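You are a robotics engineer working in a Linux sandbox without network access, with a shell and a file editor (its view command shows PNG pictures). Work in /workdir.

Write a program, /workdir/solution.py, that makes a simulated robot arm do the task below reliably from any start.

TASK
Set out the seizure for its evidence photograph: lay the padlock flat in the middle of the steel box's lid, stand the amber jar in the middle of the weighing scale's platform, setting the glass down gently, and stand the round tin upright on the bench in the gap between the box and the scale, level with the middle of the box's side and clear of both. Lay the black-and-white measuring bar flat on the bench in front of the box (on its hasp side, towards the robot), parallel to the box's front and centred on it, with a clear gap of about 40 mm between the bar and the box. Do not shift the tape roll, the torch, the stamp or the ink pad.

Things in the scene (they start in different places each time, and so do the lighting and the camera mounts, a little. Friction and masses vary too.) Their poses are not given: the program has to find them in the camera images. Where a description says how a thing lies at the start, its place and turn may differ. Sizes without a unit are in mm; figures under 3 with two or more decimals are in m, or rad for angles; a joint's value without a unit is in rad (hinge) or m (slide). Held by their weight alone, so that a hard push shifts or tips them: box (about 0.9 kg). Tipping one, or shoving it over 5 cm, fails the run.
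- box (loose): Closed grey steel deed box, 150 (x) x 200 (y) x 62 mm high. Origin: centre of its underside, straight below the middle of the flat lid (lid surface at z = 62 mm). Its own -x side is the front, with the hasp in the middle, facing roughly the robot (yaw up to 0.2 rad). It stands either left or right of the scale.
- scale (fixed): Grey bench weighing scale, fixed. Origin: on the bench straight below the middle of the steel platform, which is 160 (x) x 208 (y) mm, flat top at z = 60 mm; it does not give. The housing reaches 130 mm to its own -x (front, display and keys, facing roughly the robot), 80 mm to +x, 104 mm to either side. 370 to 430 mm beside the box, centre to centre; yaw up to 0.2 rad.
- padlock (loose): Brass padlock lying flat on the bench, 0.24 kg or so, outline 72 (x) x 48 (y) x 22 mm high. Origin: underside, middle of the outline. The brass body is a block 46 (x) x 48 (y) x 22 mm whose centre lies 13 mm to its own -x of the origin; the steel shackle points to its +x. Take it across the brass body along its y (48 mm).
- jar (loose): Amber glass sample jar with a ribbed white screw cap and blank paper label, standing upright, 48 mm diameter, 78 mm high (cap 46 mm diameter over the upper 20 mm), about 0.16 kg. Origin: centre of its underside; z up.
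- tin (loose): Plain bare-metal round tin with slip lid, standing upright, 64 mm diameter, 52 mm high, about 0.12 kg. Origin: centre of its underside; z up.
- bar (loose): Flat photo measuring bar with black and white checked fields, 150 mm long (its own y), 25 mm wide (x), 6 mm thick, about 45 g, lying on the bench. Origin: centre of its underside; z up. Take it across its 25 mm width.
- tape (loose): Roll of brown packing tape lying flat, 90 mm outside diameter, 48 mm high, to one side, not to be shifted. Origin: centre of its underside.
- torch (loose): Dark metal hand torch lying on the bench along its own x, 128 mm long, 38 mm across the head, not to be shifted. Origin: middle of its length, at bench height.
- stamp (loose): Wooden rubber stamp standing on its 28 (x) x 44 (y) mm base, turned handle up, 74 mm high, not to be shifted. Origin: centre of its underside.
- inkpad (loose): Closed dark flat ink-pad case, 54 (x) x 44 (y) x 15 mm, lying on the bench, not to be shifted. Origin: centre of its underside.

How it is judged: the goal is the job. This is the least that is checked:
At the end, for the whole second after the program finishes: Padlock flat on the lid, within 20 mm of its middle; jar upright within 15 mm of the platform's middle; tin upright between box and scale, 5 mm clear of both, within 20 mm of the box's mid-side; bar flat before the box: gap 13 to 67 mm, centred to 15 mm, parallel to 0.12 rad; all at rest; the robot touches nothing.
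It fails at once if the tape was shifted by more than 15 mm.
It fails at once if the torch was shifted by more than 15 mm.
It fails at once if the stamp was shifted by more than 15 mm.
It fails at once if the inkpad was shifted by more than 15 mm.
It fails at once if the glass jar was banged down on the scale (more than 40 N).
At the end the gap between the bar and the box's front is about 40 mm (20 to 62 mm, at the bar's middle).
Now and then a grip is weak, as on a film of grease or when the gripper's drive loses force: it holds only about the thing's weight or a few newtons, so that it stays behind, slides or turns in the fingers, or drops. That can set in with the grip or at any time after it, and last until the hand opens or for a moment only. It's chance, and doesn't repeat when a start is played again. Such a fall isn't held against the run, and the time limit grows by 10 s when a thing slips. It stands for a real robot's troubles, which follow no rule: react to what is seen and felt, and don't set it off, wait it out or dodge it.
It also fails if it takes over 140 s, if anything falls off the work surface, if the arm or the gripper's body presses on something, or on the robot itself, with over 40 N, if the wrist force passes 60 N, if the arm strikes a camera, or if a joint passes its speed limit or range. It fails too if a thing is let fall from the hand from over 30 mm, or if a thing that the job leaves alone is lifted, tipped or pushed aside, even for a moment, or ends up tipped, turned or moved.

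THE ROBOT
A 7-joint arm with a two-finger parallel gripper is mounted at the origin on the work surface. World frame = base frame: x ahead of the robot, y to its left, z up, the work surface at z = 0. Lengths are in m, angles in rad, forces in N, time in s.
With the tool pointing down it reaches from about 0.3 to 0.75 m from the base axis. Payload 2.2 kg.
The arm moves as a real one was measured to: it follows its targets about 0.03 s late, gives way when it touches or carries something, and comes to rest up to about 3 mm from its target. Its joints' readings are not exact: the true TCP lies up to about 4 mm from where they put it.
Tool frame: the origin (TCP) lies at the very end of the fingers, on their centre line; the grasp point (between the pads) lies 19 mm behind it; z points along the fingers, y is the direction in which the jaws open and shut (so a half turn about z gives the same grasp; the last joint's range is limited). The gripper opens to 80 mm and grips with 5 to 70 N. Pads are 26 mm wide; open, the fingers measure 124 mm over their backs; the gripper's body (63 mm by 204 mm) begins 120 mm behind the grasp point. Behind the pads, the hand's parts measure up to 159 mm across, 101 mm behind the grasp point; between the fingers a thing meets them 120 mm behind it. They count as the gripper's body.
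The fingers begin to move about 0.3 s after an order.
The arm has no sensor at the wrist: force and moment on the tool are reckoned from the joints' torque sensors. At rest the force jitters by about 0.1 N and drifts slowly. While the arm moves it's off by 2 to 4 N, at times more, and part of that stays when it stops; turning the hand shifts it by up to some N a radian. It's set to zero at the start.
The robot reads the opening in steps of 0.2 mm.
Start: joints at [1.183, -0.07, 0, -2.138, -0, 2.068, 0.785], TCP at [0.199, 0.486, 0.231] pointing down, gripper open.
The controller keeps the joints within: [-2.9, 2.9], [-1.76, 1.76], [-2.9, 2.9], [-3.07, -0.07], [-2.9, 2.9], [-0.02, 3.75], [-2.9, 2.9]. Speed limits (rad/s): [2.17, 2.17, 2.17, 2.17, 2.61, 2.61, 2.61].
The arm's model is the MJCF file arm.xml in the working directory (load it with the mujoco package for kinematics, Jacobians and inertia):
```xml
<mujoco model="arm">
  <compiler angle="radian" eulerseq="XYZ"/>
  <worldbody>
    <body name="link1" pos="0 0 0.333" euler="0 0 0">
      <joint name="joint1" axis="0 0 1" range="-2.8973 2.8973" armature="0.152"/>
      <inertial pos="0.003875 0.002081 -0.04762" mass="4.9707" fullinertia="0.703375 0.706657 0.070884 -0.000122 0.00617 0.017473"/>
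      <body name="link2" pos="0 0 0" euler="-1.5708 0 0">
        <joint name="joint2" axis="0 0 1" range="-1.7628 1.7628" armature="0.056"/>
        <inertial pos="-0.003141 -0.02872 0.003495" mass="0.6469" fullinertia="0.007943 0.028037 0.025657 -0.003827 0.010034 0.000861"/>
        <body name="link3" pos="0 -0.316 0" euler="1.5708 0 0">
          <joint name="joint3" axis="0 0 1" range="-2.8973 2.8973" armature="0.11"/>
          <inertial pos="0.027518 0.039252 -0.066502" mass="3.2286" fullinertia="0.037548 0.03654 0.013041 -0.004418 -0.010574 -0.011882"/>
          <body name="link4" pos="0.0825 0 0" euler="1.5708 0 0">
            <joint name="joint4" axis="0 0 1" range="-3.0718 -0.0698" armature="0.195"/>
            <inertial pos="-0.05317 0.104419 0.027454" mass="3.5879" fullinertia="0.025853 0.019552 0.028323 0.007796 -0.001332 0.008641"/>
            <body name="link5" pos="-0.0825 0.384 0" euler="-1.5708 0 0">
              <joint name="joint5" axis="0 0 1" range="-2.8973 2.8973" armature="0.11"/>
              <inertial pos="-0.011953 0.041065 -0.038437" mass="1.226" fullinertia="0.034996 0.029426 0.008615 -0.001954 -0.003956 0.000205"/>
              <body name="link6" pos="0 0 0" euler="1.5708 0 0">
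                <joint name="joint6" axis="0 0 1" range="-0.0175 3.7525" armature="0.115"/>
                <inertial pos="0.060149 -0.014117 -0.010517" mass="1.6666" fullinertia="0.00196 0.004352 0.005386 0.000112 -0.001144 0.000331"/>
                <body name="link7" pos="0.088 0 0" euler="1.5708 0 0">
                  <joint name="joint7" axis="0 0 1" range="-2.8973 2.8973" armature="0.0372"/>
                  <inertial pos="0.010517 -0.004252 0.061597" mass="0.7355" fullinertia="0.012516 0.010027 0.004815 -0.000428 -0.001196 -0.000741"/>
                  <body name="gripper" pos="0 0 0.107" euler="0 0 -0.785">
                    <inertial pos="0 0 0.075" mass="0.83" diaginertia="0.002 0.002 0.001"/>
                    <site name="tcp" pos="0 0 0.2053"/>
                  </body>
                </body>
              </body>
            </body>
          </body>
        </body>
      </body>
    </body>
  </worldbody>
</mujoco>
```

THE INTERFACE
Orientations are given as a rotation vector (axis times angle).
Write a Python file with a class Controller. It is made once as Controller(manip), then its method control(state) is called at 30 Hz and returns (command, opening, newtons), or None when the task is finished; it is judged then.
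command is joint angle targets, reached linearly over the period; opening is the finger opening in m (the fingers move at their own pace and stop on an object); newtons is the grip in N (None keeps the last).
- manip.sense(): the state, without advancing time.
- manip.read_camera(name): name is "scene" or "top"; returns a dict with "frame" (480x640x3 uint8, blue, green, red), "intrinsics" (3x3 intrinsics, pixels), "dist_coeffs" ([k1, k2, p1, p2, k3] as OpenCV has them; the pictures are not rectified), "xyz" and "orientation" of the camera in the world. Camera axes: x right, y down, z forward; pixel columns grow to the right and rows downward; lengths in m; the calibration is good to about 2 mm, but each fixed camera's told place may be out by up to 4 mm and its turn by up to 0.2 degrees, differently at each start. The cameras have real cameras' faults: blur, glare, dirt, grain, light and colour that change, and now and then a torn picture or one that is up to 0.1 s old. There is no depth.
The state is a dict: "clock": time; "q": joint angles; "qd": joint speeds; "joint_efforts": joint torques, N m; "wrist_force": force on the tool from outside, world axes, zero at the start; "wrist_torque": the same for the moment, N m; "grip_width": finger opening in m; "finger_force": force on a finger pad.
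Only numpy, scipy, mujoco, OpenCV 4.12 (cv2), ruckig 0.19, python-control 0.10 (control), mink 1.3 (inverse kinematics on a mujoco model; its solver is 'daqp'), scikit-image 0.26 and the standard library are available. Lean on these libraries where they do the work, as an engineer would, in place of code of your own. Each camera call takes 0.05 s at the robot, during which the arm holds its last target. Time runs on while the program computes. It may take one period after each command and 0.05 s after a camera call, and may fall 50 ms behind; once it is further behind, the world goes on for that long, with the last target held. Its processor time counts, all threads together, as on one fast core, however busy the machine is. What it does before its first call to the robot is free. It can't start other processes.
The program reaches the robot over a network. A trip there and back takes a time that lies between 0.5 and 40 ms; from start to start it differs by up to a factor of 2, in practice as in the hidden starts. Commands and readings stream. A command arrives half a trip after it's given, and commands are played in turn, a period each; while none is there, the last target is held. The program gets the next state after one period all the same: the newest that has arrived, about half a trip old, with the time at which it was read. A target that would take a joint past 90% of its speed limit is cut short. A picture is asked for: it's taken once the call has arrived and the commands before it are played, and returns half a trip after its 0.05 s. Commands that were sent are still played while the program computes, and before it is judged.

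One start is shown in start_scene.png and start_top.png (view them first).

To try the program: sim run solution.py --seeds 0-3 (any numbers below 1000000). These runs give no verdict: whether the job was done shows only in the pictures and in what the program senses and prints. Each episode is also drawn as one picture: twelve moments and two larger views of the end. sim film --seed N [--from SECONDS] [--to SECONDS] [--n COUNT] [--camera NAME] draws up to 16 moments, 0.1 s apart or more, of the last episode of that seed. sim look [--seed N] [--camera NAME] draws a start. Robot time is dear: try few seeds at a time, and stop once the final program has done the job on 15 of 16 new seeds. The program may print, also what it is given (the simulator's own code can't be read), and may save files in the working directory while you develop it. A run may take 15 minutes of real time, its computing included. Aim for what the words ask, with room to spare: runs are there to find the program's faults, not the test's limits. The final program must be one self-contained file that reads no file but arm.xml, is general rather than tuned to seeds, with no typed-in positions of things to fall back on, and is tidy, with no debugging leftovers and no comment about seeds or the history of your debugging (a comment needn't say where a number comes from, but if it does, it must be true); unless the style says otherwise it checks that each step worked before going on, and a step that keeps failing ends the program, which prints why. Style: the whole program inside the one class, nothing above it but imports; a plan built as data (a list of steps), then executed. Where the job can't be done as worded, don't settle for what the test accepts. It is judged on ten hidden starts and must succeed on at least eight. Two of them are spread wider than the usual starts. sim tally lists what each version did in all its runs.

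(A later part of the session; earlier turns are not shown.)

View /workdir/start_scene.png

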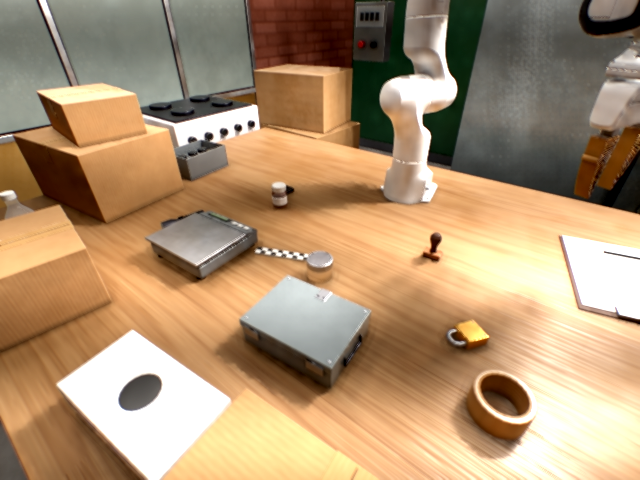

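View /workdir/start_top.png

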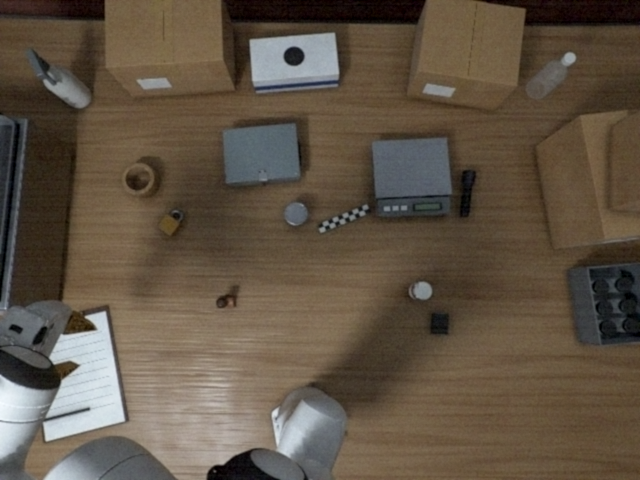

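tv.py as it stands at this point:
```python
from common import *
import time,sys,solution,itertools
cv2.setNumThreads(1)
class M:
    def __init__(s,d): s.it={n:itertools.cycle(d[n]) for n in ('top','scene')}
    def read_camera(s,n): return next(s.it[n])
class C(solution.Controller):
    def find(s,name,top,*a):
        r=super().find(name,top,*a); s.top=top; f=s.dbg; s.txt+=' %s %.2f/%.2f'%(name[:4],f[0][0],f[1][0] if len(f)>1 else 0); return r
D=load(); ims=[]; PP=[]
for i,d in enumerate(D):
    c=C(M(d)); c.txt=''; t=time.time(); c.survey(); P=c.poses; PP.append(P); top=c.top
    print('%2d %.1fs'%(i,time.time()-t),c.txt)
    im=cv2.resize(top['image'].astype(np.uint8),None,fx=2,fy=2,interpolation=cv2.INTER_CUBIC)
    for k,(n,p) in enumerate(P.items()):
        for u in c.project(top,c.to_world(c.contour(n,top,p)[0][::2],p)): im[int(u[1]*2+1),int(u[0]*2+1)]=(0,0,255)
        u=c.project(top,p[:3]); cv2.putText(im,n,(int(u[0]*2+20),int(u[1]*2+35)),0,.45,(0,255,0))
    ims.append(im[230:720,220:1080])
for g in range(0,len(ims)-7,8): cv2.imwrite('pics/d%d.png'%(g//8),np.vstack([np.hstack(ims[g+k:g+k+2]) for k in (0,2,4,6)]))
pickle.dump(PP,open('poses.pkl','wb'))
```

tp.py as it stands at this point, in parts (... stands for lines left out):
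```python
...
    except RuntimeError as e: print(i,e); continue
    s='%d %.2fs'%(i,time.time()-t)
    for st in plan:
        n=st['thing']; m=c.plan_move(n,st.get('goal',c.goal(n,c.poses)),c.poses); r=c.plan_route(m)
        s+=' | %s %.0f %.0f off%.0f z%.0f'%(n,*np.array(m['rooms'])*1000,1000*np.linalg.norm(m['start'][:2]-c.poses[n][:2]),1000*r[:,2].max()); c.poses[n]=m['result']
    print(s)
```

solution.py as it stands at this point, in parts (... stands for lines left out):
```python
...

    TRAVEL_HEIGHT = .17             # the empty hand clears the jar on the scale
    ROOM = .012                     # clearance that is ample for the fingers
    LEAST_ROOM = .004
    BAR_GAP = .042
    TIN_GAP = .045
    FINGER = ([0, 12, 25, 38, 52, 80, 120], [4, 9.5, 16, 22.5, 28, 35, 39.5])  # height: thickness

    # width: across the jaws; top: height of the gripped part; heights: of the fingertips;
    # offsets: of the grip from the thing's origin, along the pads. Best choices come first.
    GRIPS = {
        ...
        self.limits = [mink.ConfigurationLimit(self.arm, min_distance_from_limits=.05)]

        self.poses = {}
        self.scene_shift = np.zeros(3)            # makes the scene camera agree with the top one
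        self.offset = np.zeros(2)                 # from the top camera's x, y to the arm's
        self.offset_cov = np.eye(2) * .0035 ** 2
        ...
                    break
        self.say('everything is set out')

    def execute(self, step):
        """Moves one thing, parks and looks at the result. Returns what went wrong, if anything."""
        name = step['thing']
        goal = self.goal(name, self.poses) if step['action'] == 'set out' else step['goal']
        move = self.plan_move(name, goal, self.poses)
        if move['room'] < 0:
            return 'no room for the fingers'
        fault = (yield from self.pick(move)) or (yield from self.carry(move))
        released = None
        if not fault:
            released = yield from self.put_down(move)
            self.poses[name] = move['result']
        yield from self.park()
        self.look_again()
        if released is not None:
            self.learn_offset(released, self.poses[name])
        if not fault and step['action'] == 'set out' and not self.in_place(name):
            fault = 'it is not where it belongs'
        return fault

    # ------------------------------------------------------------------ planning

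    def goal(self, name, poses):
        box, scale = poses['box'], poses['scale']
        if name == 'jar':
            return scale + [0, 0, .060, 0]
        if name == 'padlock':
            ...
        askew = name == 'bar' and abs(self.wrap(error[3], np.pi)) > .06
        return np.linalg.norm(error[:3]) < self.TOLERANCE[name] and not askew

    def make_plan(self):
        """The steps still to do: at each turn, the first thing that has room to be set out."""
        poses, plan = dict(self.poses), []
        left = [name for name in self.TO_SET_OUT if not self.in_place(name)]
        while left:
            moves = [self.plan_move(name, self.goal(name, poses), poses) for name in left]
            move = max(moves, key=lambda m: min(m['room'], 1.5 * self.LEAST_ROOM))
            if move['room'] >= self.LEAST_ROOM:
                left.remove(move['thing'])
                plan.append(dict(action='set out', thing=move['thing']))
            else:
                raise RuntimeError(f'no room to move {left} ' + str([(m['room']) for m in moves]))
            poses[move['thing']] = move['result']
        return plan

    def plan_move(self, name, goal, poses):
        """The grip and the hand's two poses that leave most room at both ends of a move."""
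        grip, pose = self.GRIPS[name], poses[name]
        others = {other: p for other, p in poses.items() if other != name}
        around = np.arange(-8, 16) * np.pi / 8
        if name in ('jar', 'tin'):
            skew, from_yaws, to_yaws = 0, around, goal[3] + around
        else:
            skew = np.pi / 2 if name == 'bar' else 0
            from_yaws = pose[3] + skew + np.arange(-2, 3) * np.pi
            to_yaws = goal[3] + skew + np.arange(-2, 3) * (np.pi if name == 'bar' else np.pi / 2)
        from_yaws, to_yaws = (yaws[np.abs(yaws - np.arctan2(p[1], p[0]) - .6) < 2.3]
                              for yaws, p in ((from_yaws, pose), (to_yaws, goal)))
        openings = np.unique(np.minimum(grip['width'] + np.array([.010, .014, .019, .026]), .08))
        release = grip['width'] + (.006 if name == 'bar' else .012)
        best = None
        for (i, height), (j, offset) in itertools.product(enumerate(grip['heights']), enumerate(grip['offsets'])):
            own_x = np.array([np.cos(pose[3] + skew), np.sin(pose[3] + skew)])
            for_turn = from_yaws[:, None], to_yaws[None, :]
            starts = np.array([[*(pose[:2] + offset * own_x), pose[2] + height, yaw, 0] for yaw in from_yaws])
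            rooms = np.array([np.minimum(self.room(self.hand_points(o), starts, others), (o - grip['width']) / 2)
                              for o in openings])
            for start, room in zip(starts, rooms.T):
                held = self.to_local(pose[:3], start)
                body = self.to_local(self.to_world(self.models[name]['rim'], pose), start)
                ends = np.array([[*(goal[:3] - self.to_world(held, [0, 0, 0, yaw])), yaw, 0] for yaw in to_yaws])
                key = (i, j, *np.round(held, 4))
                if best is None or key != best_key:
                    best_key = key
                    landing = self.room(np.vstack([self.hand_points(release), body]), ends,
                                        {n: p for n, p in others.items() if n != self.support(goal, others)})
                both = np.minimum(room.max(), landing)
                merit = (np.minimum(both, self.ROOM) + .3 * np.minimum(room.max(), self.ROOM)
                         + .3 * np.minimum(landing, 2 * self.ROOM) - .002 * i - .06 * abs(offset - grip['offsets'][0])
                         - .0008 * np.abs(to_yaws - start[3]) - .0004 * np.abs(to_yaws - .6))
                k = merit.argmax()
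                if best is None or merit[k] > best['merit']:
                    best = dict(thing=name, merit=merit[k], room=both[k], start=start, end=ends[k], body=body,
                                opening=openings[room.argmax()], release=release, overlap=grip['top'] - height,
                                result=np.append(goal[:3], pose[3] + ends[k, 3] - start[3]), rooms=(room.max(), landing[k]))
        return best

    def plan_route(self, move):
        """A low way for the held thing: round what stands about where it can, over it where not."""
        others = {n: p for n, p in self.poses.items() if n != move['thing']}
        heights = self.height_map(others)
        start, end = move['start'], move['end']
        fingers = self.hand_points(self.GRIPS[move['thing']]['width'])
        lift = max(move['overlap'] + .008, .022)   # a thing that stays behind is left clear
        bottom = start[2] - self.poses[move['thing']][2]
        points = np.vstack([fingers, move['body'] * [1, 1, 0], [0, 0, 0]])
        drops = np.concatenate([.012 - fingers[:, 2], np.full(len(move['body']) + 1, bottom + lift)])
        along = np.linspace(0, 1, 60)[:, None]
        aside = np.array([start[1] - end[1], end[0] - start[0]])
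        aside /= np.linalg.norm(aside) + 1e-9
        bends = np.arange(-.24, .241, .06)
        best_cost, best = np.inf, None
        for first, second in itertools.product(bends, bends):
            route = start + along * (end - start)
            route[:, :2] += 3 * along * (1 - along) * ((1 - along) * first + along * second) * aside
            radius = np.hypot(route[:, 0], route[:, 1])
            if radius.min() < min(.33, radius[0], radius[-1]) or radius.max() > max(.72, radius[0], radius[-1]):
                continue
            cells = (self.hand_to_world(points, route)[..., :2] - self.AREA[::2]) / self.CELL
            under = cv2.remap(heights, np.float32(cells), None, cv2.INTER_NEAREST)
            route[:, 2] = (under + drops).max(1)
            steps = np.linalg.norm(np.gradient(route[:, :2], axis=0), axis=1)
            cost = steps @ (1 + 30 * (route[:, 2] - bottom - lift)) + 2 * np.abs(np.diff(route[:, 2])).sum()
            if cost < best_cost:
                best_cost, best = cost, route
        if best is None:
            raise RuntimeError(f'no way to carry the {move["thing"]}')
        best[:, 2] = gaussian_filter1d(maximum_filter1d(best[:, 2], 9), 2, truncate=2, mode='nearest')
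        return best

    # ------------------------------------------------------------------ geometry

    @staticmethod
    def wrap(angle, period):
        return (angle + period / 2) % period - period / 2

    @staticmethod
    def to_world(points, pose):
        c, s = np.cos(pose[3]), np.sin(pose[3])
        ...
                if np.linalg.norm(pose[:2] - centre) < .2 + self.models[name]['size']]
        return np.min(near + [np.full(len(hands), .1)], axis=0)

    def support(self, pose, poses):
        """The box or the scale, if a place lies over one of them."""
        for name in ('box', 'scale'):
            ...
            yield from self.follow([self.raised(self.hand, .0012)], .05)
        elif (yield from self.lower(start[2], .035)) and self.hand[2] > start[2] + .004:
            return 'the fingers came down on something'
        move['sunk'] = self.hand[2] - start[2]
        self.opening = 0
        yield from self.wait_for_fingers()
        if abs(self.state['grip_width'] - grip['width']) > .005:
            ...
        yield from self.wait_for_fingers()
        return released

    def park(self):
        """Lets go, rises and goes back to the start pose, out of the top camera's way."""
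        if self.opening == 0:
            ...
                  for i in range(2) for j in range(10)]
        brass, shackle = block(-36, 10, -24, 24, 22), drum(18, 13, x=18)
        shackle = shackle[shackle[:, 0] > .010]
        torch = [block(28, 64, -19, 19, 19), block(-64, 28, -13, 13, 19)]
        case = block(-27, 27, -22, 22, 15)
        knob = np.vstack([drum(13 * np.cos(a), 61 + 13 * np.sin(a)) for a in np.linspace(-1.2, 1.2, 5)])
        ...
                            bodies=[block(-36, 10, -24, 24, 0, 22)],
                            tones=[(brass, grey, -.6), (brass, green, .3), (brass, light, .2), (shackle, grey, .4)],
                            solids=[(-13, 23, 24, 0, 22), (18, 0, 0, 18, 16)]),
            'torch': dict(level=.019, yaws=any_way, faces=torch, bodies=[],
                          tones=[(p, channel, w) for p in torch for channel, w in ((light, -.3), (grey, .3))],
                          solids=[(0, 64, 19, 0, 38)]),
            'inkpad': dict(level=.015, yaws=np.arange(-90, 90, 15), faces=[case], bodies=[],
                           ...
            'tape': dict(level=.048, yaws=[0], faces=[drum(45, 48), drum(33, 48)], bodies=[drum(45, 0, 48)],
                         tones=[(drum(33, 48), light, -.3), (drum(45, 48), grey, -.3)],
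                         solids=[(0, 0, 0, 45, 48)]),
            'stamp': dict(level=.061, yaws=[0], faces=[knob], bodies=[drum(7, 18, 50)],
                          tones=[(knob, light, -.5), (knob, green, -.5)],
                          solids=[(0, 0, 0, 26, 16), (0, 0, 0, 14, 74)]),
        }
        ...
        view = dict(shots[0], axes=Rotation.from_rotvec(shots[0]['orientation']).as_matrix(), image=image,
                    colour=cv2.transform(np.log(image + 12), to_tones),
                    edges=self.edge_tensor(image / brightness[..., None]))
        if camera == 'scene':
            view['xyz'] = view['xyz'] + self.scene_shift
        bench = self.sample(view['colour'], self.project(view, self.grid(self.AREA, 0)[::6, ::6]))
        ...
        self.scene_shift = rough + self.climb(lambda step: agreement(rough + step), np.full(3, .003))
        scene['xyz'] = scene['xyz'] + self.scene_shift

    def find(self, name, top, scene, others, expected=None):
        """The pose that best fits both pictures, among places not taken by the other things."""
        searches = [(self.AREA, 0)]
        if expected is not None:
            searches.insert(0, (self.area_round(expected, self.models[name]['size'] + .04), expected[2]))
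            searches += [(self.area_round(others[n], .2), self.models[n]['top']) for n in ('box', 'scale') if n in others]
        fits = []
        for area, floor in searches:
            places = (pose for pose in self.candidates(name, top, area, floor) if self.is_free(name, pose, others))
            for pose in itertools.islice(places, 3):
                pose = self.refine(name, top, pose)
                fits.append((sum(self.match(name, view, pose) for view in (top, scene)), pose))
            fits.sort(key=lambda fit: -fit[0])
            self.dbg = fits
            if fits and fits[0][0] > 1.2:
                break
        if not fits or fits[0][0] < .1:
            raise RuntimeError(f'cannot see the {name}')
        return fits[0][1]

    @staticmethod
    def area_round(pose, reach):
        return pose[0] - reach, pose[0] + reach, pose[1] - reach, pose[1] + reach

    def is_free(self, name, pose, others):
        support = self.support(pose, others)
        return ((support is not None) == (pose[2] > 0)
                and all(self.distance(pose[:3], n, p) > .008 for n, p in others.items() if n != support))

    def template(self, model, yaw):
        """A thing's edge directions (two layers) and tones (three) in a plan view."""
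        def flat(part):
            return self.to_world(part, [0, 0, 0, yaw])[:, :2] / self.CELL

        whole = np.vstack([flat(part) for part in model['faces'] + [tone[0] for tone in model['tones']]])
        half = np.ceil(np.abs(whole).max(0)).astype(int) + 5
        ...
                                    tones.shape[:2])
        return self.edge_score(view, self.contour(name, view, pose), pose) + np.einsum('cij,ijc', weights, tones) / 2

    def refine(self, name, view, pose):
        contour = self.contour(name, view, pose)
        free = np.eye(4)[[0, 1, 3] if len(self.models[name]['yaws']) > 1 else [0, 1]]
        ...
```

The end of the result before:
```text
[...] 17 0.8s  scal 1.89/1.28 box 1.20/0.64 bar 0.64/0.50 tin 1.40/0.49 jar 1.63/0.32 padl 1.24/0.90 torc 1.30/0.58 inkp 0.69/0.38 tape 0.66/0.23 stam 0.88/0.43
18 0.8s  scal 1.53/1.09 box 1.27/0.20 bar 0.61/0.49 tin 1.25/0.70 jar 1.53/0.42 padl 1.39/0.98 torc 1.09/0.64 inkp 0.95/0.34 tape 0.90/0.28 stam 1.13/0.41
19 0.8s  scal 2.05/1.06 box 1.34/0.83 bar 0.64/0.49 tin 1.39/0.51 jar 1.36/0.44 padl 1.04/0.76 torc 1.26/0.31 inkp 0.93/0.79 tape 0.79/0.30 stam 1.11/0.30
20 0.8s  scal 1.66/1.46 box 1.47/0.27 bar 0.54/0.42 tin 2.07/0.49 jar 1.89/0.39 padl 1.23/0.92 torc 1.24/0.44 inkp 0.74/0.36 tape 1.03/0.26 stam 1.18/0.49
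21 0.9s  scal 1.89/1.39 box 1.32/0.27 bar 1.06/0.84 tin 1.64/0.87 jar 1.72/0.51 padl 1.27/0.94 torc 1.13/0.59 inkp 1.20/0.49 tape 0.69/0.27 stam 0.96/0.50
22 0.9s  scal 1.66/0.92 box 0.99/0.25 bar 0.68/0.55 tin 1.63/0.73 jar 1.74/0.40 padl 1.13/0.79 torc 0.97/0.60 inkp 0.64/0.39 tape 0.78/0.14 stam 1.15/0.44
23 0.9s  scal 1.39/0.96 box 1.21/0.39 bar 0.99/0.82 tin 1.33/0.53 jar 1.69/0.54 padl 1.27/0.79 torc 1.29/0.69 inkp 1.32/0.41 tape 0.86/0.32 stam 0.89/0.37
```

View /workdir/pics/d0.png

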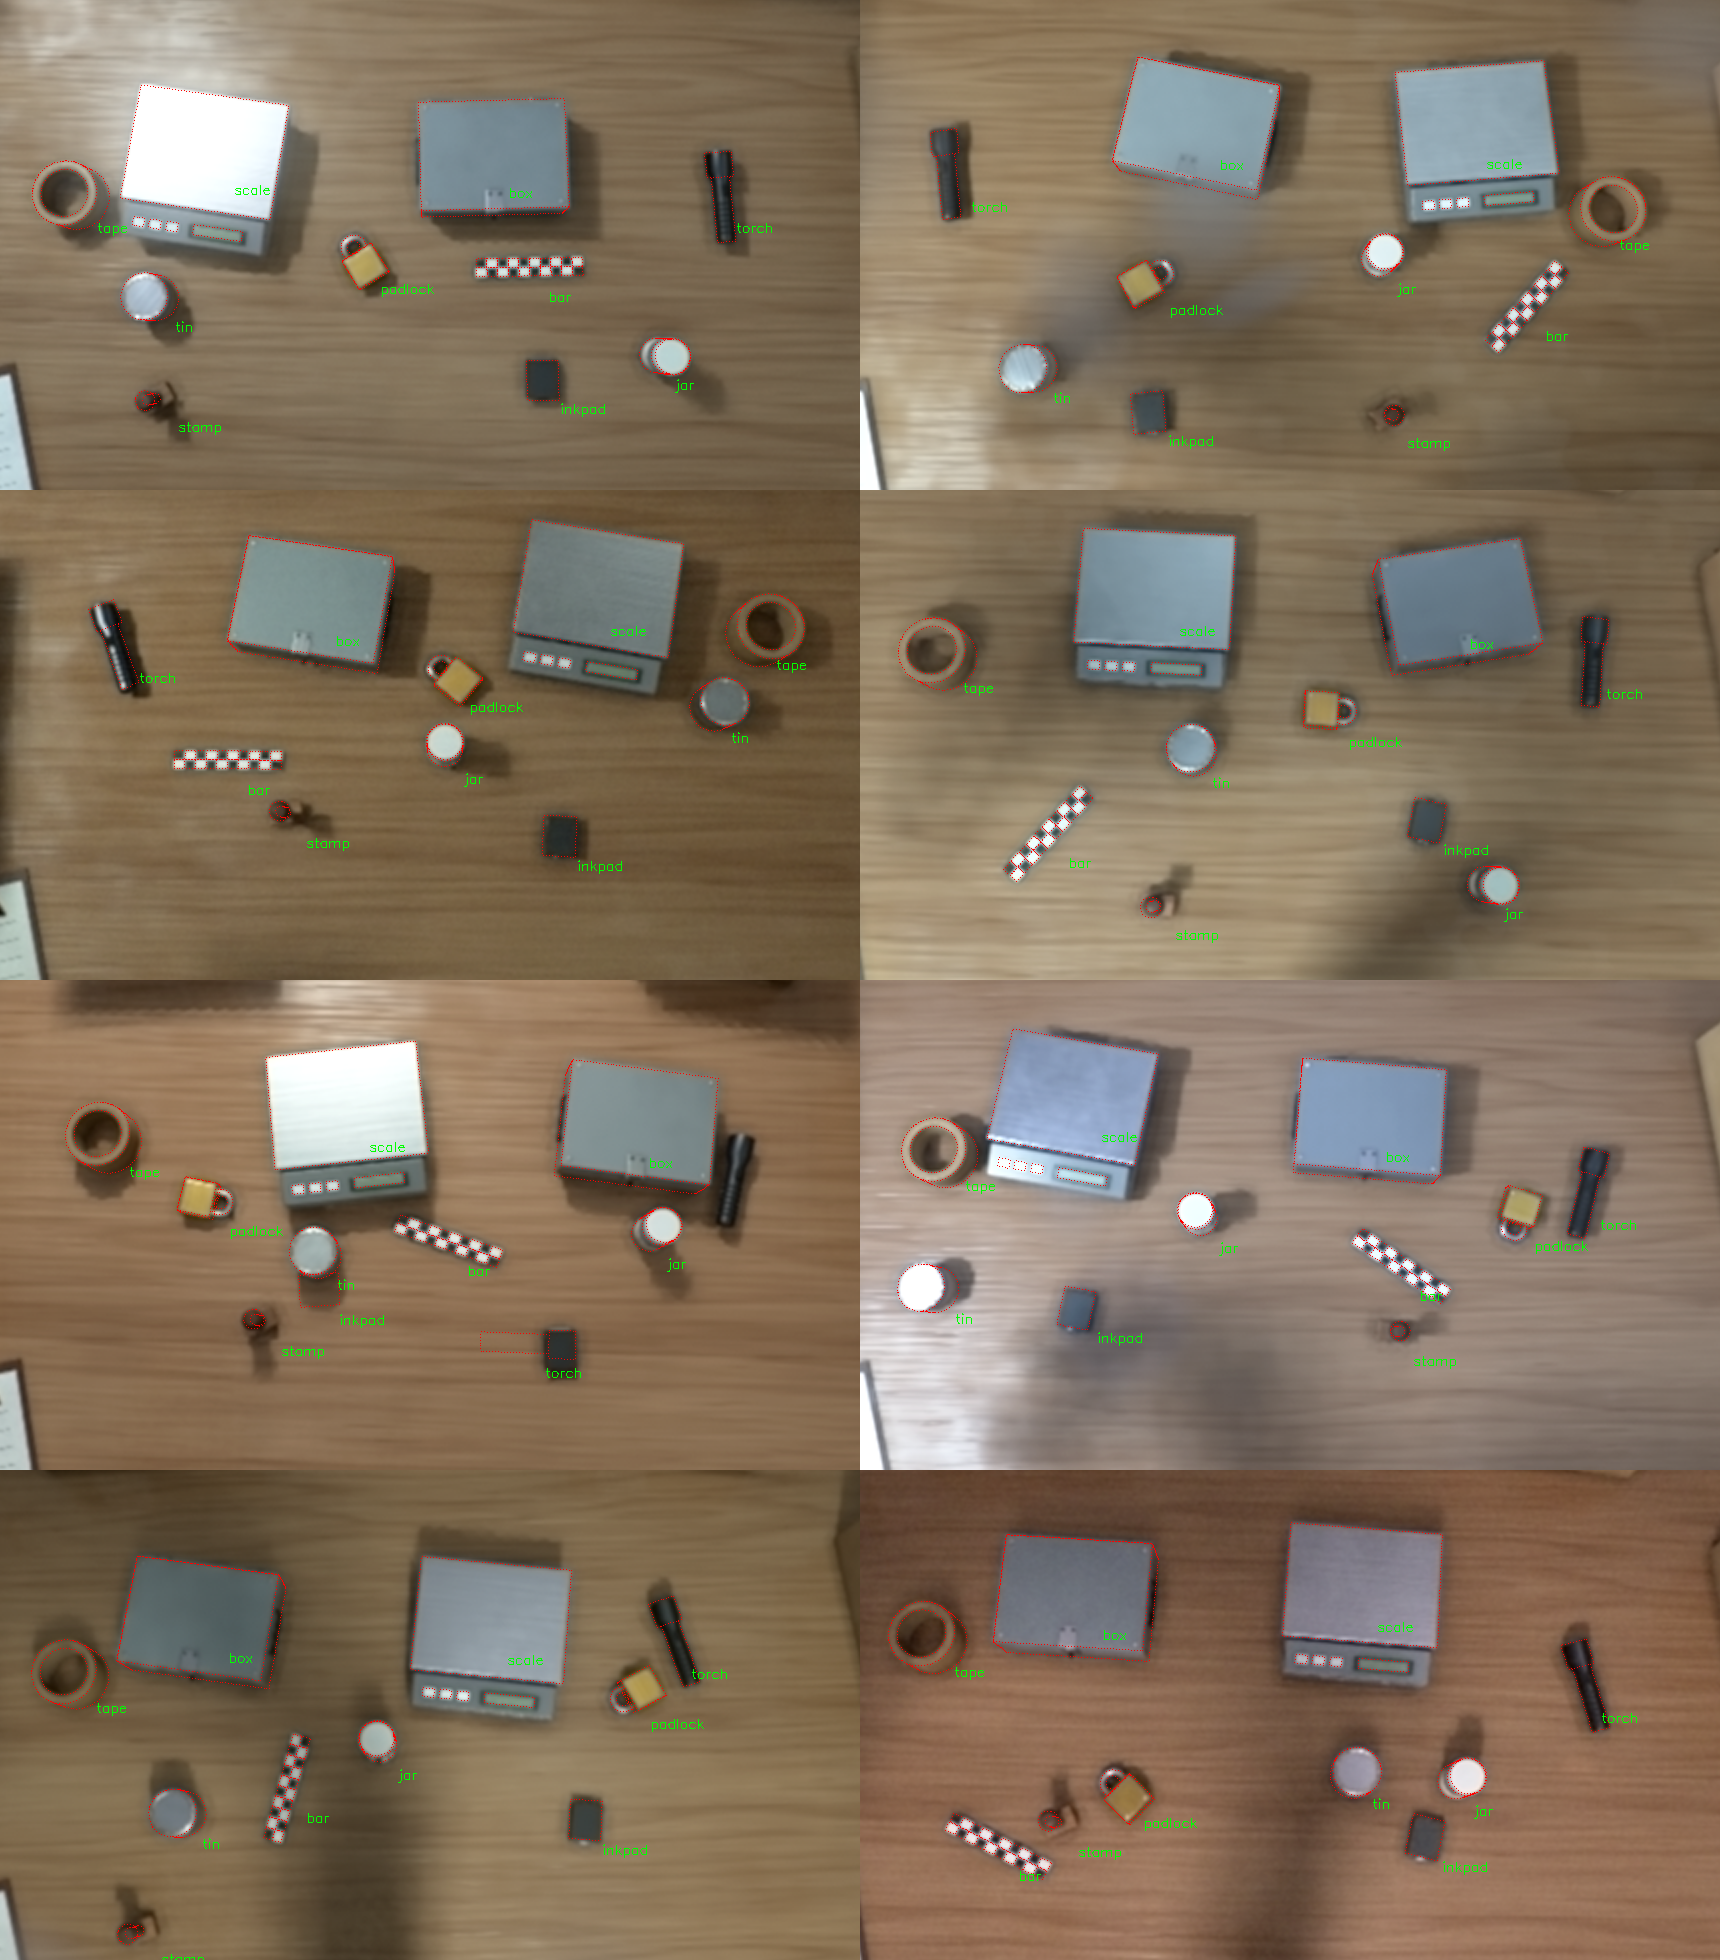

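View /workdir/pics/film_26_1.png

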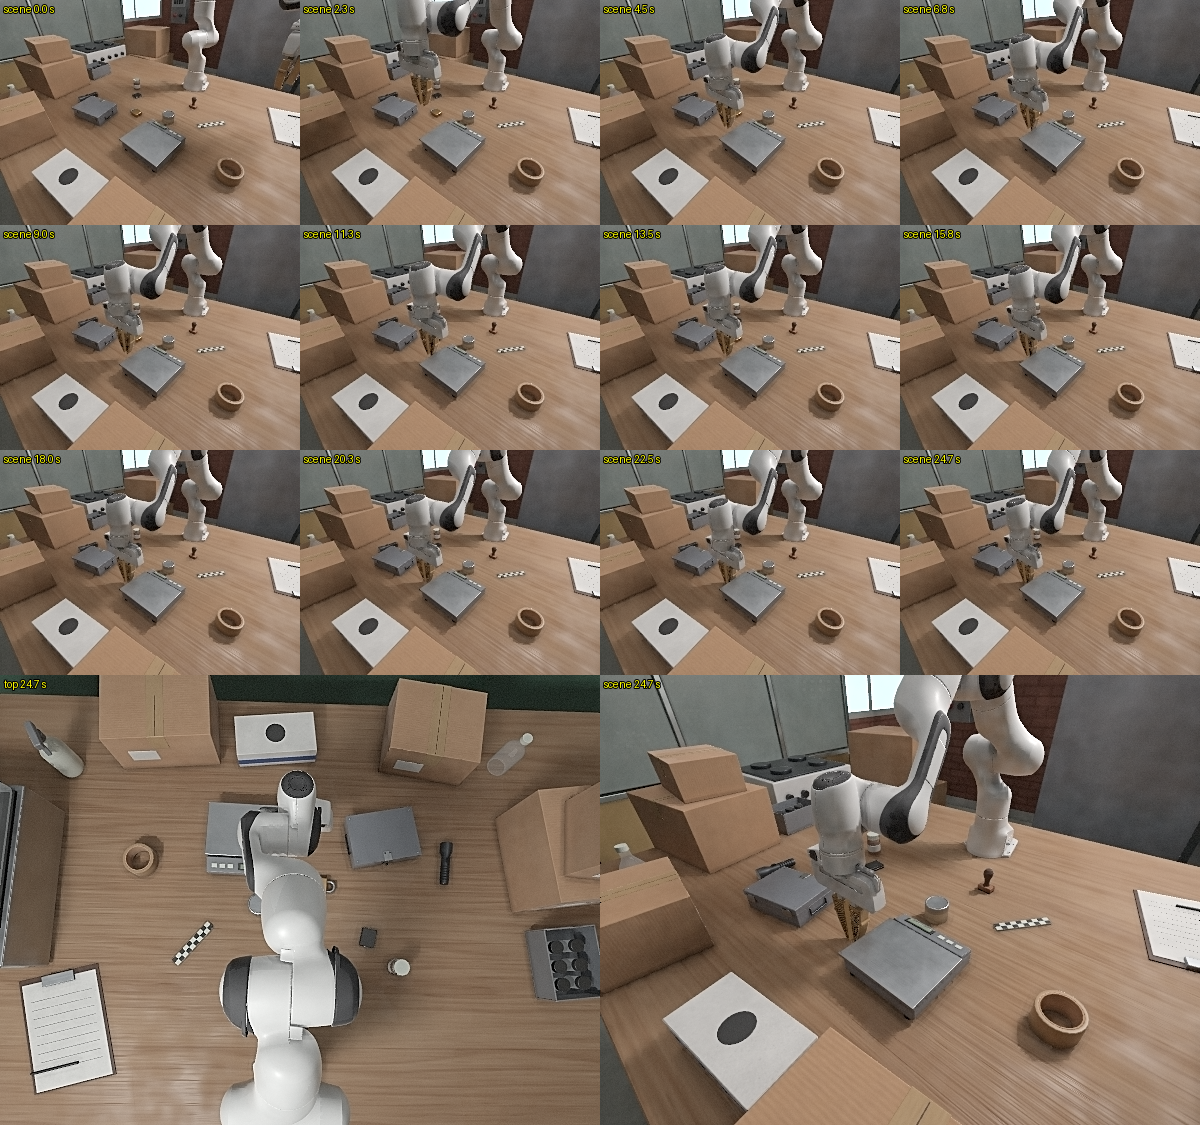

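```bash
cd /workdir; cat > ed1.py <<'E'
import re
s=open('solution.py').read()
def rep(a,b,new):
    global s
    i=s.index(a); j=s.index(b,i); s=s[:i]+new+s[j:]
def sub(a,b):
    global s
    assert s.count(a)==1,(a,s.count(a)); s=s.replace(a,b)
rep("    def find(self","    @staticmethod\n    def area_round",'''    def find(self, name, top, scene, others, expected=None):
        """The pose that best fits both pictures, among places not taken by the other things."""
        starts = [] if expected is None else [expected]
        searches = [(self.AREA, 0, 5)]
        if expected is not None and name in self.TO_SET_OUT:
            searches += [(self.area_round(others[n], .2), self.models[n]['top'], 2) for n in ('box', 'scale')]
        for area, floor, count in searches:
            places = (pose for pose in self.candidates(name, top, area, floor) if self.is_free(name, pose, others))
            starts += itertools.islice(places, count)
        fits = []
        for pose in starts:
            visible = self.visible_share(name, scene, pose, others)
            pose = self.refine(name, pose, [(top, 1), (scene, .5 * visible * (self.scene_shift is not None))])
            score = (2 - visible) * self.match(name, top, pose) + visible * self.match(name, scene, pose)
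            if expected is not None and np.linalg.norm(pose[:3] - expected[:3]) < .02:
                score *= 1.15
            fits.append((score, pose))
        fits.sort(key=lambda fit: -fit[0])
        self.dbg = fits
        if not fits or fits[0][0] < .1:
            raise RuntimeError(f'cannot see the {name}')
        return fits[0][1]

    def visible_share(self, name, view, pose, others):
        """How much of a thing the others leave in a camera's sight."""
        points = self.to_world(self.models[name]['rim'][::3] * [1, 1, .7], pose)
        towards = view['xyz'] - points
        rays = points + np.arange(.01, .25, .015)[:, None, None] * towards / np.linalg.norm(towards, axis=1)[:, None]
        hidden = np.zeros(len(points), bool)
        for other, other_pose in others.items():
            hidden |= (self.distance(rays, other, other_pose) < 0).any(0)
        return 1 - hidden.mean()

''')
rep("    def refine(self","    @staticmethod\n    def climb",'''    def refine(self, name, pose, weighted_views):
        """Moves a rough pose to where its contour lies best on the pictures' edges."""
        terms = [(weight, view, self.contour(name, view, pose)) for view, weight in weighted_views if weight]
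        free = np.eye(4)[[0, 1, 3] if len(self.models[name]['yaws']) > 1 else [0, 1]]

        def score(step):
            return sum(weight * self.edge_score(view, contour, pose + step @ free) for weight, view, contour in terms)

        return pose + self.climb(score, free @ [.002, .002, 0, .002 / self.models[name]['size']]) @ free

''')
sub("self.scene_shift = np.zeros(3)    ","self.scene_shift = None           ")
sub("if camera == 'scene':","if camera == 'scene' and self.scene_shift is not None:")
sub("tones=[(p, channel, w) for p in torch for channel, w in ((light, -.3), (grey, .3))],",
    "tones=[(head, light, -.2), (head, grey, .2), (barrel, light, -.4), (barrel, grey, .4)],")
sub("torch = [block(28, 64, -19, 19, 19), block(-64, 28, -13, 13, 19)]","head, barrel = block(28, 64, -19, 19, 19), block(-64, 28, -13, 13, 19)")
sub("faces=torch,","faces=[head, barrel],")
sub("bodies=[drum(7, 18, 50)],\n                          tones=[(knob, light, -.5), (knob, green, -.5)],",
    "bodies=[drum(7, 18, 50)],\n                          tones=[(knob, light, -.8), (knob, green, -.5)],")

rep("    def execute(self","    # ------------------------------------------------------------------ planning",'''    def execute(self, step):
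        """Moves one thing, parks and looks at the result. Returns what went wrong, if anything."""
        name, action = step['thing'], step['action']
        goal = self.goal(name, self.poses) if action == 'set out' else step['goal']
        released = None
        if action == 'drag clear':
            fault = yield from self.drag(name, goal)
        else:
            move = self.plan_move(name, goal, self.poses)
            if move['room'] < 0:
                return 'no room for the fingers'
            fault = (yield from self.pick(move)) or (yield from self.carry(move))
            if not fault:
                released = yield from self.put_down(move)
                goal = move['result']
        if not fault:
            self.poses[name] = goal
        yield from self.park()
        self.look_again()
        if released is not None:
            self.learn_offset(released, self.poses[name])
        arrived = self.in_place(name) if action == 'set out' else np.linalg.norm((self.poses[name] - goal)[:3]) < .015
        return fault or (None if arrived else 'it is not where it should be')

''')
rep("    def make_plan(self","    def plan_route",'''    def make_plan(self):
        """The steps still to do: at each turn, the first thing that has room to be set out."""
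        poses, plan = dict(self.poses), []
        left = [name for name in self.TO_SET_OUT if not self.in_place(name)]
        while left:
            moves = [self.plan_move(name, self.goal(name, poses), poses) for name in left]
            move = max(moves, key=lambda m: min(m['room'], 1.25 * self.LEAST_ROOM))
            step = self.clearing_step(moves, poses) if move['room'] < self.LEAST_ROOM else None
            if step is None:
                if move['room'] < .001:
                    raise RuntimeError(f'there is no room to set out the {move["thing"]}')
                step = dict(action='set out', thing=move['thing'], goal=move['result'])
                left.remove(move['thing'])
            plan.append(step)
            poses[step['thing']] = step['goal']
        return plan

    def clearing_step(self, moves, poses):
        """A short shift of one thing that makes room for one of the blocked moves, if there is one."""
        left = [move['thing'] for move in moves]
        for length, move in itertools.product((.03, .06, .1, .15), moves):
            name, pose = move['thing'], poses[move['thing']]
            others = {n: p for n, p in poses.items() if n != name}
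            dragged = move['room_to_pick'] < self.LEAST_ROOM
            if dragged and (name not in ('padlock', 'bar') or length > .1):
                continue
            goals = [pose * [1, 1, 0, 1] + [length * np.cos(a), length * np.sin(a), 0, 0] for a in np.arange(12) * np.pi / 6]
            spaces = [self.space_round(name, goal, others) for goal in goals]
            for i in np.argsort(spaces)[:-5:-1]:
                goal = goals[i]
                if spaces[i] < .02 or not .35 < np.hypot(*goal[:2]) < .7:
                    continue
                if dragged:
                    room = self.plan_drag(name, goal, poses)['room']
                else:
                    room = self.plan_move(name, goal, poses)['room']
                after = {**others, name: goal}
                if room >= self.LEAST_ROOM and any(
                        self.plan_move(n, self.goal(n, after), after)['room'] >= self.LEAST_ROOM for n in left):
                    return dict(action='drag clear' if dragged else 'set aside', thing=name, goal=goal)
        return None

    def plan_drag(self, name, goal, poses):
        """The closed fingers' poses on top of a flat thing at both ends of a drag."""
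        pose, grip = poses[name], self.GRIPS[name]
        others = {n: p for n, p in poses.items() if n != name}
        press = self.to_world(np.array([grip['offsets'][0], 0, grip['top']]), pose)
        shift = np.append(goal[:2] - pose[:2], [0, 0, 0])
        starts = np.array([[*press, yaw, 0] for yaw in self.within_wrist(pose[3] + np.arange(-4, 5) * np.pi / 2, pose)])
        shares = np.linspace(0, 1, 5)
        rooms = np.min([self.room(self.hand_points(0), starts + share * shift, others) for share in shares], axis=0)
        spaces = [self.space_round(name, pose + share * (goal - pose), others) for share in shares]
        start = starts[rooms.argmax()]
        return dict(start=start, end=start + shift, room=rooms.max() if min(spaces[1:]) > min(spaces[0], .01) else 0)

    def plan_move(self, name, goal, poses):
        """The grip and the hand's two poses that leave most room at both ends of a move."""
        grip, pose = self.GRIPS[name], poses[name]
        others = {n: p for n, p in poses.items() if n != name}
        beside_goal = {n: p for n, p in others.items() if n != self.support(goal, others)}
        along_pads = pose[3] + grip['skew']
        from_yaws = self.within_wrist(along_pads + np.arange(-16, 17) * grip['pick_turn'], pose)
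        to_yaws = self.within_wrist(goal[3] + grip['skew'] + np.arange(-16, 17) * grip['put_turn'], goal)
        openings = np.minimum(grip['width'] + np.array([.010, .014, .019, .026]), .08)
        release = grip['width'] + grip['let_go']
        moves = []
        for height, offset in itertools.product(grip['heights'], grip['offsets']):
            point = pose[:3] + [offset * np.cos(along_pads), offset * np.sin(along_pads), height]
            starts = np.array([[*point, yaw, 0] for yaw in from_yaws])
            rooms = np.array([np.minimum(self.room(self.hand_points(opening), starts, others), (opening - grip['width']) / 2)
                              for opening in openings])
            awkwardness = .3 * (height - grip['heights'][0]) + .15 * abs(offset - grip['offsets'][0])
            for k in np.argsort(-rooms.max(0), kind='stable')[:12]:
                start, picking = starts[k], rooms[:, k].max()
                held = self.to_local(pose[:3], start)
                body = self.to_local(self.to_world(self.models[name]['rim'], pose), start)
                ends = np.array([[*(goal[:3] - self.to_world(held, [0, 0, 0, yaw])), yaw, 0] for yaw in to_yaws])
                landing = self.room(np.vstack([self.hand_points(release), body]), ends, beside_goal)
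                merit = (np.minimum(min(picking, self.ROOM), landing) + .4 * min(picking, self.ROOM)
                         + .3 * np.minimum(landing, 2 * self.ROOM) - awkwardness
                         - .0008 * np.abs(to_yaws - start[3]) - .0004 * np.abs(to_yaws - .6))
                j = merit.argmax()
                moves.append(dict(thing=name, merit=merit[j], room=min(picking, landing[j]), room_to_pick=picking,
                                  start=start, end=ends[j], body=body, opening=openings[rooms[:, k].argmax()],
                                  release=release, overlap=grip['top'] - height,
                                  result=np.append(goal[:3], pose[3] + ends[j, 3] - start[3])))
        return max(moves, key=lambda move: move['merit'])

    @staticmethod
    def within_wrist(yaws, place):
        """Those of the hand's yaws that keep the last joint well inside its range at a place."""
        return yaws[np.abs(yaws - np.arctan2(place[1], place[0]) - .6) < 2.3]

''')
rep("    # width: across","    TOLERANCE",'''    # width: across the jaws; top: height of the gripped part; let_go: extra opening to release it;
    # heights: of the fingertips; offsets: of the grip from the thing's origin, along the pads, the
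    # best first; skew: the hand's yaw against the thing's; turns: steps in which it may differ.
    GRIPS = {
        'padlock': dict(width=.048, top=.022, force=40, let_go=.012, heights=(.005, .009),
                        offsets=(-.011, -.017, -.005, -.023), skew=0, pick_turn=np.pi, put_turn=np.pi / 2),
        'jar': dict(width=.048, top=.078, force=25, let_go=.016, heights=(.044, .050),
                    offsets=(0,), skew=0, pick_turn=np.pi / 8, put_turn=np.pi / 4),
        'tin': dict(width=.064, top=.052, force=25, let_go=.016, heights=(.024, .032),
                    offsets=(0,), skew=0, pick_turn=np.pi / 8, put_turn=np.pi / 4),
        'bar': dict(width=.025, top=.006, force=30, let_go=.005, heights=(.001,),
                    offsets=(0, .015, -.015, .03, -.03, .045, -.045), skew=np.pi / 2, pick_turn=np.pi, put_turn=np.pi),
    }
''')
sub("LEAST_ROOM = .004","LEAST_ROOM = .006")
sub("    def support(self",'''    def space_round(self, name, pose, others):
        rim = self.to_world(self.models[name]['rim'] * [1, 1, 0], pose)
        return min(self.distance(rim, other, p * [1, 1, 0, 1]).min() for other, p in others.items())

    def support(self''')
sub("    def park(self",'''    def drag(self, name, goal):
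        """Slides a flat thing that the open fingers cannot get round, by pressing on its top."""
        drag = self.plan_drag(name, goal, self.poses)
        start, end = self.for_arm(drag['start']), self.for_arm(drag['end'])
        self.opening = .001
        yield from self.travel(self.raised(start, .018))
        yield from self.settle(start)
        unloaded = self.state['wrist_force'][2]
        if not (yield from self.lower(start[2] - .008, .02)) or self.hand[2] > start[2] + .006:
            return 'the fingertips did not land on it'
        line = np.linspace(self.hand[:2], self.hand[:2] + (end - start)[:2], round(np.linalg.norm(end - start) / .001))
        for place in [line[0]] * 12 + list(line):
            pressure = self.state['wrist_force'][2] - unloaded
            if np.linalg.norm(self.state['wrist_force']) > 30:
                return 'it does not slide'
            self.hand = np.array([*place, self.hand[2] + np.clip(2e-5 * (pressure - 7), -.0002, .0002), *self.hand[3:]])
            self.q = self.joints_for(self.hand, self.q)
            yield
        yield from self.wait(.2)
        return None

    def park(self''')
sub("        move['sunk'] = self.hand[2] - start[2]\n","")
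open('solution.py','w').write(s)
E
python ed1.py; sed -i "s/n=st\['thing'\]; m=/n=st['thing']\n        if st['action']!='set out': s+=' | %s %s %s'%(st['action'],n,np.round((st['goal']-c.poses[n])*1000)); c.poses[n]=st['goal']; continue\n        m=/; s/\*np.array(m\['rooms'\])\*1000/m['room_to_pick']*1000,m['room']*1000/" tp.py; export OMP_NUM_THREADS=1; python tv.py; python tp.py
```

```text
 0 1.1s  scal 1.56/1.21 box 1.12/0.70 bar 0.91/0.74 tin 1.58/0.82 jar 1.71/0.52 padl 1.24/0.88 torc 1.23/0.79 inkp 1.25/0.62 tape 0.88/0.30 stam 0.88/0.51
 1 1.1s  scal 1.97/1.14 box 1.30/0.34 bar 0.97/0.80 tin 1.35/0.83 jar 1.75/0.35 padl 1.37/0.97 torc 1.07/0.78 inkp 1.18/0.57 tape 0.75/0.31 stam 1.25/0.43
 2 1.3s  scal 2.00/1.14 box 1.35/0.74 bar 0.91/0.70 tin 1.47/0.72 jar 1.80/0.40 padl 1.20/0.67 torc 1.22/0.51 inkp 1.18/0.51 tape 0.61/0.37 stam 1.18/0.63
 3 1.1s  scal 1.87/1.32 box 1.11/0.31 bar 0.56/0.47 tin 1.52/0.69 jar 1.34/0.54 padl 1.06/0.55 torc 1.14/0.83 inkp 1.00/0.44 tape 0.96/0.24 stam 1.32/0.46
 4 1.1s  scal 1.93/1.18 box 1.30/0.70 bar 1.21/1.02 tin 1.68/0.81 jar 1.83/0.39 padl 1.32/0.96 torc 0.71/0.60 inkp 1.29/0.56 tape 0.81/0.30 stam 1.20/0.61
 5 1.0s  scal 2.00/1.10 box 1.40/0.84 bar 0.72/0.57 tin 1.24/0.58 jar 1.69/0.31 padl 1.21/0.48 torc 1.22/0.90 inkp 1.05/0.50 tape 0.98/0.23 stam 1.32/0.37
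 6 1.2s  scal 2.16/1.26 box 1.24/0.32 bar 0.75/0.62 tin 1.38/0.74 jar 1.63/0.45 padl 1.15/0.84 torc 1.27/0.96 inkp 1.34/0.47 tape 0.90/0.26 stam 1.30/0.53
 7 1.2s  scal 2.09/1.19 box 1.21/0.31 bar 0.86/0.68 tin 1.52/0.75 jar 1.65/0.32 padl 1.07/0.74 torc 1.26/0.95 inkp 1.09/0.41 tape 0.90/0.23 stam 1.28/0.51
 8 1.1s  scal 1.87/1.13 box 1.36/0.71 bar 0.45/0.36 tin 1.47/0.61 jar 1.63/0.34 padl 1.13/0.71 torc 1.24/0.93 inkp 1.02/0.43 tape 0.97/0.70 stam 1.18/0.57
 9 1.1s  scal 1.72/1.19 box 1.04/0.35 bar 0.40/0.32 tin 1.40/0.50 jar 1.48/0.26 padl 1.08/0.61 torc 1.17/0.80 inkp 0.79/0.40 tape 0.75/0.17 stam 1.27/0.44
10 1.1s  scal 1.84/1.18 box 1.30/0.30 bar 0.75/0.62 tin 1.16/0.85 jar 2.09/0.41 padl 1.06/0.43 torc 1.15/0.85 inkp 0.84/0.60 tape 1.06/0.28 stam 0.69/0.59
11 1.0s  scal 2.10/1.11 box 1.30/0.32 bar 1.01/0.78 tin 1.51/0.71 jar 1.73/0.35 padl 1.25/0.75 torc 1.11/0.83 inkp 1.16/0.44 tape 0.80/0.30 stam 1.11/0.55
12 1.0s  scal 1.95/0.88 box 1.20/0.58 bar 0.63/0.53 tin 1.48/0.67 jar 1.58/0.48 padl 1.01/0.51 torc 0.98/0.74 inkp 1.26/0.47 tape 0.75/0.31 stam 1.06/0.68
13 1.0s  scal 1.87/1.04 box 1.22/0.72 bar 0.59/0.46 tin 1.53/0.60 jar 1.46/0.41 padl 1.13/0.75 torc 0.65/0.62 inkp 1.02/0.77 tape 0.71/0.23 stam 1.03/0.52
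14 1.0s  scal 2.00/1.16 box 1.26/0.34 bar 0.71/0.56 tin 1.66/0.66 jar 1.84/0.58 padl 1.32/1.03 torc 1.29/0.86 inkp 1.28/0.69 tape 0.93/0.32 stam 0.90/0.62
15 1.0s  scal 1.70/1.19 box 1.23/0.23 bar 1.25/1.03 tin 1.56/0.74 jar 1.72/0.53 padl 1.26/0.96 torc 1.28/0.94 inkp 1.43/0.60 tape 0.87/0.33 stam 1.49/0.46
16 1.1s  scal 1.63/0.98 box 0.92/0.47 bar 0.69/0.62 tin 1.55/0.68 jar 1.65/0.56 padl 1.31/0.47 torc 1.07/0.77 inkp 0.96/0.46 tape 0.73/0.27 stam 0.98/0.42
17 1.1s  scal 1.89/1.28 box 1.20/0.64 bar 0.64/0.50 tin 1.41/0.50 jar 1.68/0.35 padl 1.24/0.90 torc 1.33/0.92 inkp 0.76/0.53 tape 0.66/0.29 stam 1.00/0.53
18 1.1s  scal 1.53/1.09 box 1.27/0.23 bar 0.61/0.49 tin 1.26/0.74 jar 1.53/0.32 padl 1.39/0.98 torc 1.09/0.78 inkp 0.98/0.40 tape 0.91/0.28 stam 1.34/0.78
19 1.0s  scal 2.05/1.06 box 1.34/0.83 bar 1.23/0.96 tin 1.41/0.51 jar 1.38/0.45 padl 1.03/0.76 torc 1.29/0.96 inkp 0.94/0.85 tape 0.79/0.30 stam 1.29/0.62
20 1.0s  scal 1.66/1.46 box 1.47/0.37 bar 0.54/0.47 tin 2.08/0.52 jar 1.89/0.40 padl 1.42/1.01 torc 1.25/0.98 inkp 0.91/0.55 tape 1.02/0.26 stam 1.42/0.62
21 1.0s  scal 1.89/1.39 box 1.32/0.36 bar 1.06/0.84 tin 1.64/0.87 jar 1.72/0.44 padl 1.28/0.92 torc 1.16/0.75 inkp 1.22/0.67 tape 0.69/0.29 stam 1.10/0.89
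22 1.0s  scal 1.66/0.92 box 0.99/0.29 bar 1.31/1.04 tin 1.66/0.73 jar 1.74/0.40 padl 1.16/0.79 torc 0.98/0.76 inkp 0.97/0.63 tape 0.81/0.22 stam 1.33/0.64
23 1.1s  scal 1.39/0.96 box 1.21/0.41 bar 1.06/0.90 tin 1.33/0.53 jar 1.70/0.59 padl 1.33/0.83 torc 1.31/0.81 inkp 1.33/0.54 tape 0.86/0.86 stam 1.17/0.49
0 0.15s | padlock 13 13 off11 z92 | jar 13 13 off0 z146 | tin 8 8 off0 z60 | bar 13 9 off45 z36
1 0.11s | padlock 13 13 off11 z92 | jar 13 13 off0 z146 | tin 8 8 off0 z60 | bar 13 9 off45 z36
2 0.11s | padlock 12 12 off11 z92 | jar 13 13 off0 z146 | tin 8 8 off0 z60 | bar 13 9 off45 z64
3 0.12s | padlock 13 13 off11 z92 | jar 13 13 off0 z146 | tin 8 8 off0 z60 | bar 13 9 off45 z44
4 0.12s | padlock 13 13 off11 z92 | jar 13 13 off0 z146 | tin 8 8 off0 z66 | bar 13 9 off45 z36
5 0.11s | padlock 11 11 off11 z93 | jar 13 13 off0 z146 | tin 8 8 off0 z72 | bar 13 9 off45 z36
6 0.12s | padlock 13 13 off11 z92 | jar 13 13 off0 z146 | tin 8 8 off0 z66 | bar 13 9 off45 z36
7 0.09s | padlock 13 13 off11 z92 | jar 13 13 off0 z146 | tin 8 8 off0 z60 | bar 13 9 off45 z97
8 0.11s | padlock 13 13 off11 z92 | jar 13 13 off0 z146 | tin 8 8 off0 z60 | bar 13 9 off45 z36
9 0.12s | jar 13 13 off0 z146 | tin 8 8 off0 z120 | padlock 7 7 off11 z92 | bar 6 6 off30 z75
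10 0.10s | padlock 13 13 off11 z92 | jar 13 13 off0 z146 | tin 8 8 off0 z60 | bar 13 9 off45 z36
11 0.10s | padlock 13 13 off11 z92 | jar 13 13 off0 z146 | tin 8 8 off0 z60 | bar 13 9 off45 z36
12 0.11s | padlock 13 13 off11 z92 | jar 13 13 off0 z146 | tin 8 8 off0 z60 | bar 13 9 off45 z36
13 0.11s | padlock 13 13 off11 z92 | jar 12 12 off0 z146 | tin 8 8 off0 z60 | bar 13 9 off45 z44
14 0.13s | padlock 13 13 off11 z92 | jar 13 13 off0 z146 | tin 8 8 off0 z60 | bar 13 9 off45 z36
15 0.09s | padlock 13 13 off11 z92 | jar 13 13 off0 z146 | tin 8 8 off0 z60 | bar 13 9 off45 z36
16 0.11s | padlock 13 13 off11 z92 | jar 13 13 off0 z146 | tin 8 8 off0 z86 | bar 13 9 off45 z36
17 0.13s | padlock 13 13 off11 z92 | jar 13 13 off0 z146 | tin 8 8 off0 z80 | bar 13 9 off45 z36
18 0.10s | padlock 13 13 off11 z92 | jar 13 13 off0 z146 | tin 8 8 off0 z60 | bar 13 9 off45 z38
19 there is no room to set out the bar
20 0.11s | padlock 13 13 off11 z92 | jar 13 13 off0 z146 | tin 8 8 off0 z60 | bar 13 9 off45 z36
21 0.11s | padlock 13 13 off11 z104 | jar 13 13 off0 z146 | tin 8 8 off0 z60 | bar 13 9 off45 z44
22 0.13s | padlock 13 13 off11 z92 | jar 13 13 off0 z146 | tin 8 8 off0 z60 | drag clear bar [-26. -15.   0.   0.] | bar 13 9 off45 z83
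23 0.11s | padlock 13 13 off11 z92 | jar 13 13 off0 z146 | tin 8 8 off0 z60 | bar 13 9 off45 z36
```

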